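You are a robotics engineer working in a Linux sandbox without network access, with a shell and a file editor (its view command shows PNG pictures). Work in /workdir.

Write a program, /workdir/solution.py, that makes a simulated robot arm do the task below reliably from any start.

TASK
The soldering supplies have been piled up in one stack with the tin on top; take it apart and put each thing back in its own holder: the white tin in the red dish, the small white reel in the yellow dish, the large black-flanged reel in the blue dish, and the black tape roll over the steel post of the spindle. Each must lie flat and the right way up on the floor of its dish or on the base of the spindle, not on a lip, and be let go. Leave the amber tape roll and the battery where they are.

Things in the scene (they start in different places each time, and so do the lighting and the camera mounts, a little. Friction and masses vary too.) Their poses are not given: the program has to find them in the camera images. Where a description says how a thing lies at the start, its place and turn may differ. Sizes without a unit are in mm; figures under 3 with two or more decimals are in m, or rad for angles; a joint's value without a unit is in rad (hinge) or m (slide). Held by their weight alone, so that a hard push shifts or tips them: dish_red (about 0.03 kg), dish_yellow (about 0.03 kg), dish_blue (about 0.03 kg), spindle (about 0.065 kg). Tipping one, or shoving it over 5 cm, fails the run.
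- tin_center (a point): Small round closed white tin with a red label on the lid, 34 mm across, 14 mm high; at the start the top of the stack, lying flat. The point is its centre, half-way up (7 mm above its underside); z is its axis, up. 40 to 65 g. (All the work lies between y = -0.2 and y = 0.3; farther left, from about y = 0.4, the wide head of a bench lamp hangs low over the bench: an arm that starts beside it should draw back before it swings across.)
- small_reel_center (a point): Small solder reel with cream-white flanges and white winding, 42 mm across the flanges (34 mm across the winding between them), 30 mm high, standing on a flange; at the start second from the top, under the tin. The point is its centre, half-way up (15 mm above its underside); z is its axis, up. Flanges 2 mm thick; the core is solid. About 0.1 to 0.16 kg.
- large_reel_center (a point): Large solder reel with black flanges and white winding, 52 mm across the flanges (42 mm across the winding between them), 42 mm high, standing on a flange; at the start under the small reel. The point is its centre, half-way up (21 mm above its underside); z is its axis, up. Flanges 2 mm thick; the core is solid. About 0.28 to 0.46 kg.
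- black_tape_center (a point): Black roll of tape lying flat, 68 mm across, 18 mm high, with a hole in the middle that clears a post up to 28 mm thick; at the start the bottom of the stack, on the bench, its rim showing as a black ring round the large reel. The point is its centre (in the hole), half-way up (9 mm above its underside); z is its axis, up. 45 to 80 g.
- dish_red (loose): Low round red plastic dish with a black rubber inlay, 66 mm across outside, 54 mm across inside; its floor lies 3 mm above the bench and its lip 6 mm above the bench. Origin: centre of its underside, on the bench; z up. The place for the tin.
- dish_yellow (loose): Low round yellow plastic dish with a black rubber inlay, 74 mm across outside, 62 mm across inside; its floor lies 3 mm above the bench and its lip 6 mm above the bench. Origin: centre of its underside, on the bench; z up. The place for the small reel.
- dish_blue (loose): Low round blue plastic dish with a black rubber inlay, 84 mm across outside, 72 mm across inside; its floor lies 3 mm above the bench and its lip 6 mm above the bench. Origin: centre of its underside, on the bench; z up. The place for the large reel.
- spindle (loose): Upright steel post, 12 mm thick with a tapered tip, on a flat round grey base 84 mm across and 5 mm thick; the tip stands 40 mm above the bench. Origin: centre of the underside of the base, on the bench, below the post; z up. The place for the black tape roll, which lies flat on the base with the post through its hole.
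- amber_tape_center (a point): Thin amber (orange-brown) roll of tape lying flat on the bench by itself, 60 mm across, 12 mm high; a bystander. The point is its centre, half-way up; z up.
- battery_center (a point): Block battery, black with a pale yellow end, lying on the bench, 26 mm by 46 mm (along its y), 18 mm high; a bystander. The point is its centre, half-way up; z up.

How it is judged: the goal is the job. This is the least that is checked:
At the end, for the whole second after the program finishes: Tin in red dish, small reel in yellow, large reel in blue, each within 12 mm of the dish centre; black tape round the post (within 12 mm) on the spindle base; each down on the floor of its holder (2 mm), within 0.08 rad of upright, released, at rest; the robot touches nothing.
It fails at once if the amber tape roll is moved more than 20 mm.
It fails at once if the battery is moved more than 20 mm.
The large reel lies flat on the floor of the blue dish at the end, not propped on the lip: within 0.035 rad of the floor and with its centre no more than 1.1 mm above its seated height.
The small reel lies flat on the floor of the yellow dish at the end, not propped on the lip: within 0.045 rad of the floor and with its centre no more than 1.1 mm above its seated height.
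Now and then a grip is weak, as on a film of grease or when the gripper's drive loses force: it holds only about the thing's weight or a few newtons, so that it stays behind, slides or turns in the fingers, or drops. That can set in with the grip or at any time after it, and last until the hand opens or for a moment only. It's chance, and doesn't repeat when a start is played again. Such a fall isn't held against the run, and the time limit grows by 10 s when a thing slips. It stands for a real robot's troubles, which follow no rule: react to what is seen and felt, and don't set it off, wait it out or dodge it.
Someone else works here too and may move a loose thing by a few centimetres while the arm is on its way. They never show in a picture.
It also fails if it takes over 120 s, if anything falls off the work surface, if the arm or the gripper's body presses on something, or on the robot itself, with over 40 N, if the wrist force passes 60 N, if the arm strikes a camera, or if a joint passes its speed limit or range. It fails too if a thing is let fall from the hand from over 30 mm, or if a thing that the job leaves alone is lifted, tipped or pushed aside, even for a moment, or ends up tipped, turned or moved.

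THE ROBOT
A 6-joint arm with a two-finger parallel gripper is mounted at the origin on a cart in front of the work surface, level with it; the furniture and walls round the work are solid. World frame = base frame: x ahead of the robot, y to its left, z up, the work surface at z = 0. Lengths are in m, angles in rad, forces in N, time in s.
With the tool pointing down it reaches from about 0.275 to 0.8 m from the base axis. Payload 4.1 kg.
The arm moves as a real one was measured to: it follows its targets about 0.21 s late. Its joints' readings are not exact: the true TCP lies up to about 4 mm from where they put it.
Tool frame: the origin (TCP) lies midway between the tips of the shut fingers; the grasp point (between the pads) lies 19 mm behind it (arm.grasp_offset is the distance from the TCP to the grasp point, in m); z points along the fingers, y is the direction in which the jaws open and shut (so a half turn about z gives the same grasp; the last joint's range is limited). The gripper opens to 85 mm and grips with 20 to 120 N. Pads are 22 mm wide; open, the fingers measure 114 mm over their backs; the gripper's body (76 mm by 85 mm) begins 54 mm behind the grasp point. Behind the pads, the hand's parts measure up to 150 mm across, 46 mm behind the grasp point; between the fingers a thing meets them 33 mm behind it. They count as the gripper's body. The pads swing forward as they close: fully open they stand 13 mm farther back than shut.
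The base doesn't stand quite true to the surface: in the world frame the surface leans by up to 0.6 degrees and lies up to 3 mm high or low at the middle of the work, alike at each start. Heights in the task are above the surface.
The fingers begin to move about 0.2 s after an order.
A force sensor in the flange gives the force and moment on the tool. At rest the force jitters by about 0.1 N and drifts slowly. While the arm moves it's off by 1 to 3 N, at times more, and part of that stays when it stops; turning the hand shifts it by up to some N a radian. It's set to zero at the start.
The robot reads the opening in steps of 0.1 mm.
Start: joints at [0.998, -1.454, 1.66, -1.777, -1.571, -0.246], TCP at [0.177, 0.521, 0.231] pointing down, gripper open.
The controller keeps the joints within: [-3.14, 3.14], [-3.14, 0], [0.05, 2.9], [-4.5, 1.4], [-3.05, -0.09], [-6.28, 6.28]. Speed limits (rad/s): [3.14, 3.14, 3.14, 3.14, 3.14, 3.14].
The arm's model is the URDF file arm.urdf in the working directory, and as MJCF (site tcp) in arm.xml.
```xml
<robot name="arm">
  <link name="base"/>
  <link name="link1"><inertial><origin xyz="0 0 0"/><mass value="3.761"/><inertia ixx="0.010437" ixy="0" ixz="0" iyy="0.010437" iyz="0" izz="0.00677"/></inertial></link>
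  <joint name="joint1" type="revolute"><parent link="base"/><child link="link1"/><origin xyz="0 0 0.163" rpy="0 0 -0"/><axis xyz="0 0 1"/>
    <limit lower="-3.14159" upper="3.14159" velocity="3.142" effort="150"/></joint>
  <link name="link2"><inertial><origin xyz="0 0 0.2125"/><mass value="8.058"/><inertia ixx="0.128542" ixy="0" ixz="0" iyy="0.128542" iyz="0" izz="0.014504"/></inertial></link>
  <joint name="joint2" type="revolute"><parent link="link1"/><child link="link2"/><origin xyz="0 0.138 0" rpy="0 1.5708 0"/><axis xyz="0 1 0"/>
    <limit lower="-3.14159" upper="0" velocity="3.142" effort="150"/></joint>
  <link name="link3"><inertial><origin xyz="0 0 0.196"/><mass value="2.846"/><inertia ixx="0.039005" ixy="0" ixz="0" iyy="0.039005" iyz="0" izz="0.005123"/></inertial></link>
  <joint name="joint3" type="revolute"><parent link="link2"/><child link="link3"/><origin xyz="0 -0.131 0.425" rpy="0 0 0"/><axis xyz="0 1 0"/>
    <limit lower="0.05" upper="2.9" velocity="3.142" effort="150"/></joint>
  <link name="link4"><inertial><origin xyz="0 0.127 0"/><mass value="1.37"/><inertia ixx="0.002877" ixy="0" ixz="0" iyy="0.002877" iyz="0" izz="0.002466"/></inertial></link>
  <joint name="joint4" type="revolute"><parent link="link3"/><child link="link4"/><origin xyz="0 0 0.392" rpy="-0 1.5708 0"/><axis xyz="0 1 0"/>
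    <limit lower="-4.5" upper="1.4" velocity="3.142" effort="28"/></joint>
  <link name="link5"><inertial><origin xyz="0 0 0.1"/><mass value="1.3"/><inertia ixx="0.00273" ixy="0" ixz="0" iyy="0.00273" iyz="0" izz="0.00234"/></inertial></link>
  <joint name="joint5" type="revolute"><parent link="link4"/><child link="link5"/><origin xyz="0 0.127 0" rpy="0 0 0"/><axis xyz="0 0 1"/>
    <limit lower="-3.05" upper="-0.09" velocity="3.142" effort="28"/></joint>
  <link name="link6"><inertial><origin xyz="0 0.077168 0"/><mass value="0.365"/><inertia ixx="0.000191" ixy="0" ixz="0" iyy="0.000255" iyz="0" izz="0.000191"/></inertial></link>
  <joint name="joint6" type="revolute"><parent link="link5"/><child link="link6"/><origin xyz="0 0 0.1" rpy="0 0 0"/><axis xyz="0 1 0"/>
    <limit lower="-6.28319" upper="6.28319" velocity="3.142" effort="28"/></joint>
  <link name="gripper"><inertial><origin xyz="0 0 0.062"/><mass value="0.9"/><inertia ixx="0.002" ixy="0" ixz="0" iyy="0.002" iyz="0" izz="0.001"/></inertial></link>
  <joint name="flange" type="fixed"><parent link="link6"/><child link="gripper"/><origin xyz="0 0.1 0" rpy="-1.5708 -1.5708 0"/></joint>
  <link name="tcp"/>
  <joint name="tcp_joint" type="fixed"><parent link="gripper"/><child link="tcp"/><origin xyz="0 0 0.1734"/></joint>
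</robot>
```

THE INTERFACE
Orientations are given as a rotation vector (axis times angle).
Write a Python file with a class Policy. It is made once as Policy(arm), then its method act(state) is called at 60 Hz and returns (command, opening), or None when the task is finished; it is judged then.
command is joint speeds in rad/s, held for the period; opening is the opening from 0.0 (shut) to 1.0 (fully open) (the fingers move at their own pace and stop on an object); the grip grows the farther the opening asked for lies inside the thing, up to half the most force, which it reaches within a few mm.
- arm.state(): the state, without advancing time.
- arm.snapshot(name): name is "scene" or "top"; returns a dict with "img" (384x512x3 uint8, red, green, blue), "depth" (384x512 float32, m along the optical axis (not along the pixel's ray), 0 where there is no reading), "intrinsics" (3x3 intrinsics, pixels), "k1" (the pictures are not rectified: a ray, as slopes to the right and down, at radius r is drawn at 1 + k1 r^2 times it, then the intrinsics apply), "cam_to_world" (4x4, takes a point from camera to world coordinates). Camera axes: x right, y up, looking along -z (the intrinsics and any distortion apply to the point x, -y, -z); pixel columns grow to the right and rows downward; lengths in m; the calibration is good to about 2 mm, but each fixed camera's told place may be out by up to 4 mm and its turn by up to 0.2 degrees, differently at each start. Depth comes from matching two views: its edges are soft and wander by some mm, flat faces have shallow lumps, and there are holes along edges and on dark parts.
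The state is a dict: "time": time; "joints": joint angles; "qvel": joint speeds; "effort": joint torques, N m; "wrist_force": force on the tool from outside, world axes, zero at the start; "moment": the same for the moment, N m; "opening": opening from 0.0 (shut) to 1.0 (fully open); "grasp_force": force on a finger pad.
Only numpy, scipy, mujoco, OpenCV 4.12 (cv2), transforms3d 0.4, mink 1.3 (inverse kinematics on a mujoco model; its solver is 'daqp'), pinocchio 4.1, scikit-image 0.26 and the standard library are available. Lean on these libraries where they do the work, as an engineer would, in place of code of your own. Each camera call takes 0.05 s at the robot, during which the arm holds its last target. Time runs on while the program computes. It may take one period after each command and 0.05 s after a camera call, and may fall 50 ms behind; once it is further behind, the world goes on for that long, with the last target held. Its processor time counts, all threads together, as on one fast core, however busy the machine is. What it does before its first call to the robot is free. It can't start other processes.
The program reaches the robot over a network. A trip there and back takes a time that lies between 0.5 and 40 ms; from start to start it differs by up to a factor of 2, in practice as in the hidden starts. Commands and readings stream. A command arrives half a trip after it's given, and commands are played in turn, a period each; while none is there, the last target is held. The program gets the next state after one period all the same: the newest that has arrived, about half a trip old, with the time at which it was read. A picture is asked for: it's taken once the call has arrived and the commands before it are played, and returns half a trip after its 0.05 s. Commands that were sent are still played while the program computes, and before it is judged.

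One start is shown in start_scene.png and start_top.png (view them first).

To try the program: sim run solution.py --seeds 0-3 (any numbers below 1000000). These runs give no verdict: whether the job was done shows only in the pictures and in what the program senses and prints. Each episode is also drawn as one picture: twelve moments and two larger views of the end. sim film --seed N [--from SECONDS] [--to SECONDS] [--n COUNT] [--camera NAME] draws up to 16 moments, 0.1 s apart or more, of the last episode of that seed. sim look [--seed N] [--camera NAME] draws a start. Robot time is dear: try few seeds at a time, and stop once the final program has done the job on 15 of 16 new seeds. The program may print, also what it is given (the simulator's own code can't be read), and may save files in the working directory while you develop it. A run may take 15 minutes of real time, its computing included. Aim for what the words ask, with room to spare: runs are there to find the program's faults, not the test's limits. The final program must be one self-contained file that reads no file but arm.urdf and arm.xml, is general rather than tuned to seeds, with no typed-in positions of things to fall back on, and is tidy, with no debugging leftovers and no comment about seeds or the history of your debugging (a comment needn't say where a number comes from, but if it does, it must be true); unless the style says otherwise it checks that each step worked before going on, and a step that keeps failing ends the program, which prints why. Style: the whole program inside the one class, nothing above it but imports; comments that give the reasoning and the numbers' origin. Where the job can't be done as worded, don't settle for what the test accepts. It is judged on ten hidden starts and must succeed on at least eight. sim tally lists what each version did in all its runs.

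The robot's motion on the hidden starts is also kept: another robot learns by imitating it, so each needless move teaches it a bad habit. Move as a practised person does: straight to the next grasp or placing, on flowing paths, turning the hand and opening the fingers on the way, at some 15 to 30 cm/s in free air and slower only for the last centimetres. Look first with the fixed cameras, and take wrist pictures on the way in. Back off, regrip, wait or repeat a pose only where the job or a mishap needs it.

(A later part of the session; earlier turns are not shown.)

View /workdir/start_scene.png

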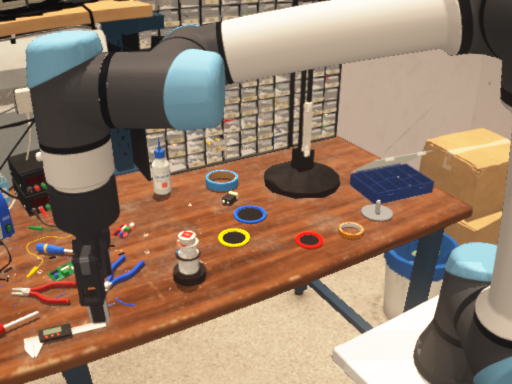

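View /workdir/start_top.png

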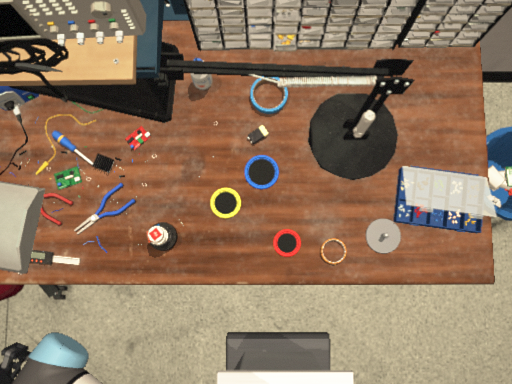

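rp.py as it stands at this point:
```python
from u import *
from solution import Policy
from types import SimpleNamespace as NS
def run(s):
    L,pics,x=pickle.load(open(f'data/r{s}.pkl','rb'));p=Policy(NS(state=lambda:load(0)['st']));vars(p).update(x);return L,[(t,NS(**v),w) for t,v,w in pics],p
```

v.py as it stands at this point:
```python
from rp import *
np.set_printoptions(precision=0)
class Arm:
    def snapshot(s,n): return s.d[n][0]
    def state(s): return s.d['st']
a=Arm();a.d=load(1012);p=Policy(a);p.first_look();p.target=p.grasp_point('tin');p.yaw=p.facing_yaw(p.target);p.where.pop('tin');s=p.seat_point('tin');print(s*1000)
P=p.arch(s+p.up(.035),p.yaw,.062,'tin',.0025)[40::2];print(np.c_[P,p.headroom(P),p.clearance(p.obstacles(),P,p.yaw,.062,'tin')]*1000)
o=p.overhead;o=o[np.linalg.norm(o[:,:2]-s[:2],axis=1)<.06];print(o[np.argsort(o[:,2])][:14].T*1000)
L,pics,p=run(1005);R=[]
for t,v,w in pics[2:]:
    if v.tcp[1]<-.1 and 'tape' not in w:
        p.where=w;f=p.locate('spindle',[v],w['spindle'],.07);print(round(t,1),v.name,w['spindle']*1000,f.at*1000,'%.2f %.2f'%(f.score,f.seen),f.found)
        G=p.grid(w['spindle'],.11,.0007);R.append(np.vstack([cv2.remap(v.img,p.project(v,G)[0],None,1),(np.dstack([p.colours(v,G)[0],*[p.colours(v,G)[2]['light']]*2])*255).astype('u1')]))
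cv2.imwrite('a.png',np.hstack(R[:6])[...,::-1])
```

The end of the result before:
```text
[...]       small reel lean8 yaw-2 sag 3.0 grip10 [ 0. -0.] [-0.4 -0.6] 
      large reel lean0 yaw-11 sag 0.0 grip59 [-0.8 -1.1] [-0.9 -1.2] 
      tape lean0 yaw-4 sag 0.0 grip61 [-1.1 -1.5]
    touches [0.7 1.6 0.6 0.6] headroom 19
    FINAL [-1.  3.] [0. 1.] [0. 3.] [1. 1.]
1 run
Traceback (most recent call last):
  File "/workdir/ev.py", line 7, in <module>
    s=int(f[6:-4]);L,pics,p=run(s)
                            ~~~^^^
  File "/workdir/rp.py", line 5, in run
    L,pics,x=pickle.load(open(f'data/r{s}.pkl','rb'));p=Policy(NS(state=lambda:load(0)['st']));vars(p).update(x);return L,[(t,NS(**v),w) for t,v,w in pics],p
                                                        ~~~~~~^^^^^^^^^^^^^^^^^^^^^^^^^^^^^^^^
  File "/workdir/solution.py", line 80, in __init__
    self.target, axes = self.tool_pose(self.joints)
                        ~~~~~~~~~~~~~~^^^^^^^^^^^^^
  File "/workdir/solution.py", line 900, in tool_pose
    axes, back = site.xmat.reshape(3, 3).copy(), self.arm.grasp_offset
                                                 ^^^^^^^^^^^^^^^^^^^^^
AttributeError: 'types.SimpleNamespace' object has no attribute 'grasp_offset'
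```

```bash
cd /workdir; sed -i 's/NS(state=/NS(grasp_offset=.0187,state=/' rp.py; cp data/r1005.pkl data/r91005.pkl; cat > v.py <<'E'
from rp import *
np.set_printoptions(precision=0)
L,pics,p=run(91005);R=[];sp=pics[2][2]['spindle']
for t,v,w in pics[2:]:
    p.where=w;f=p.locate('spindle',[v],sp,.07);print(round(t,1),v.name,w['spindle']*1000,f.at*1000,'%.2f %.2f'%(f.score,f.seen),f.found)
    if 17<t<20:
        G=p.grid(sp,.11,.0006);c=p.colours(v,G,True);R.append(np.vstack([cv2.remap(v.img,p.project(v,G)[0],None,1),(np.dstack([c[0],c[2]['grey'],np.isnan(c[1])])*255).astype('u1')]))
cv2.imwrite('a.png',np.hstack(R[:6])[...,::-1])
V=[pics[-2][1],pics[-1][1]];print({k:v*1000 for k,v in w.items()});print(p.locate('tin',V,p.on_bench(p.MIDDLE),p.HALF_AREA))
L,pics,p=run(1000)
for t,v,w in pics:
    if 16<t<23:
        p.where=w;print(round(t,1),v.name,[(n,'%.2f/%.2f'%((f:=p.locate(n,[v],p.seat(n),.03)).score,f.seen),f.found) for n in('large reel','tape')])
E
python3 v.py
```

View /workdir/a.png

```text
2.5 scene [ 422. -151.    1.] [ 422. -151.    1.] 0.96 1.00 True
3.1 top [ 422. -151.    1.] [ 422. -151.    1.] 0.95 1.00 True
3.3 scene [ 422. -151.    1.] [ 422. -151.    1.] 0.96 1.00 True
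4.8 scene [ 422. -151.    1.] [ 422. -151.    1.] 0.40 0.42 True
5.8 scene [ 422. -151.    1.] [ 467. -133.    1.] 0.52 0.99 False
5.8 top [ 422. -151.    1.] [ 422. -152.    1.] 0.15 0.15 False
7.5 scene [ 422. -151.    1.] [ 422. -151.    1.] 0.96 1.00 True
8.3 top [ 422. -151.    1.] [ 422. -151.    1.] 0.95 1.00 True
8.5 scene [ 422. -151.    1.] [ 422. -151.    1.] 0.95 0.98 True
9.6 scene [ 422. -151.    1.] [ 422. -151.    1.] 0.96 1.00 True
10.6 scene [ 422. -151.    1.] [ 422. -151.    1.] 0.96 1.00 True
10.6 top [ 422. -151.    1.] [ 422. -151.    1.] 0.95 1.00 True
11.8 scene [ 422. -151.    1.] [ 422. -151.    1.] 0.96 1.00 True
12.7 top [ 422. -151.    1.] [ 422. -151.    1.] 0.95 1.00 True
12.9 scene [ 422. -151.    1.] [ 422. -151.    1.] 0.92 0.94 True
14.0 scene [ 422. -151.    1.] [ 422. -151.    1.] 0.86 0.89 True
14.9 scene [ 422. -151.    1.] [ 423. -150.    1.] 0.64 0.68 True
14.9 top [ 422. -151.    1.] [ 425. -151.    1.] 0.66 0.70 True
16.3 scene [ 423. -151.    1.] [ 422. -151.    1.] 0.93 0.96 True
17.0 top [ 423. -151.    1.] [ 422. -151.    1.] 0.95 1.00 True
17.2 scene [ 423. -151.    1.] [ 422. -151.    1.] 0.75 0.77 True
18.9 scene [ 423. -151.    1.] [ 464. -133.    1.] 0.45 0.91 False
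18.9 top [ 423. -151.    1.] [ 488. -106.    1.] 0.19 0.82 False
20.1 scene [ 474. -130.    1.] [ 458. -130.    1.] 0.48 0.97 False
20.1 top [ 474. -130.    1.] [ 422. -151.    1.] 0.00 0.00 False
20.8 scene [ 474. -130.    1.] [ 467. -127.    1.] 0.38 0.87 False
20.8 top [ 474. -130.    1.] [ 422. -152.    1.] 0.03 0.03 False
21.7 top [ 474. -130.    1.] [ 422. -151.    1.] 0.00 0.00 False
21.7 scene [ 474. -130.    1.] [ 422. -150.    1.] 0.30 0.41 True
24.1 top [ 474. -130.    1.] [ 422. -151.    1.] 0.89 1.00 True
24.1 scene [ 474. -130.    1.] [ 422. -151.    1.] 0.89 1.00 True
24.9 top [ 422. -151.    1.] [ 422. -151.    1.] 0.89 1.00 True
24.9 scene [ 422. -151.    1.] [ 422. -151.    1.] 0.89 1.00 True
25.6 top [ 422. -151.    1.] [ 422. -151.    1.] 0.89 1.00 True
25.6 scene [ 422. -151.    1.] [ 422. -151.    1.] 0.89 1.00 True
26.6 top [ 422. -151.    1.] [ 422. -151.    1.] 0.89 1.00 True
26.6 scene [ 422. -151.    1.] [ 422. -151.    1.] 0.89 1.00 True
{'red dish': array([ 484., -110.,    1.]), 'yellow dish': array([433., 268.,  -2.]), 'blue dish': array([489.,  13.,   0.]), 'spindle': array([ 422., -151.,    1.]), 'tin': array([ 485., -108.,    4.]), 'small reel': array([434., 270.,   1.]), 'large reel': array([490.,  13.,   3.]), 'tape': array([ 473., -133.,   18.])}
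namespace(at=array([ 0., -0.,  0.]), score=np.float32(0.7428662), seen=np.float32(1.9992213), seen_from_top=np.float32(1.0), found=False, good=np.False_, missing=np.False_)
16.4 scene [('large reel', '0.05/1.00', False), ('tape', '-0.01/0.99', False)]
17.3 scene [('large reel', '0.78/0.97', np.True_), ('tape', '-0.01/0.98', False)]
17.3 top [('large reel', '0.00/0.00', False), ('tape', '-0.01/1.00', False)]
18.6 scene [('large reel', '0.79/0.95', np.True_), ('tape', '0.24/0.98', np.False_)]
19.3 top [('large reel', '0.94/1.00', False), ('tape', '-0.03/0.58', False)]
19.5 scene [('large reel', '0.80/0.98', np.True_), ('tape', '0.26/0.98', np.False_)]
20.4 scene [('large reel', '0.73/0.96', np.True_), ('tape', '0.37/1.00', np.False_)]
21.6 scene [('large reel', '0.77/0.98', np.True_), ('tape', '0.31/0.98', np.False_)]
21.6 top [('large reel', '-0.00/0.00', False), ('tape', '-0.01/0.00', False)]
22.4 top [('large reel', '0.00/0.00', False), ('tape', '0.02/0.02', False)]
22.4 scene [('large reel', '0.74/0.94', np.True_), ('tape', '0.21/0.95', np.False_)]
```

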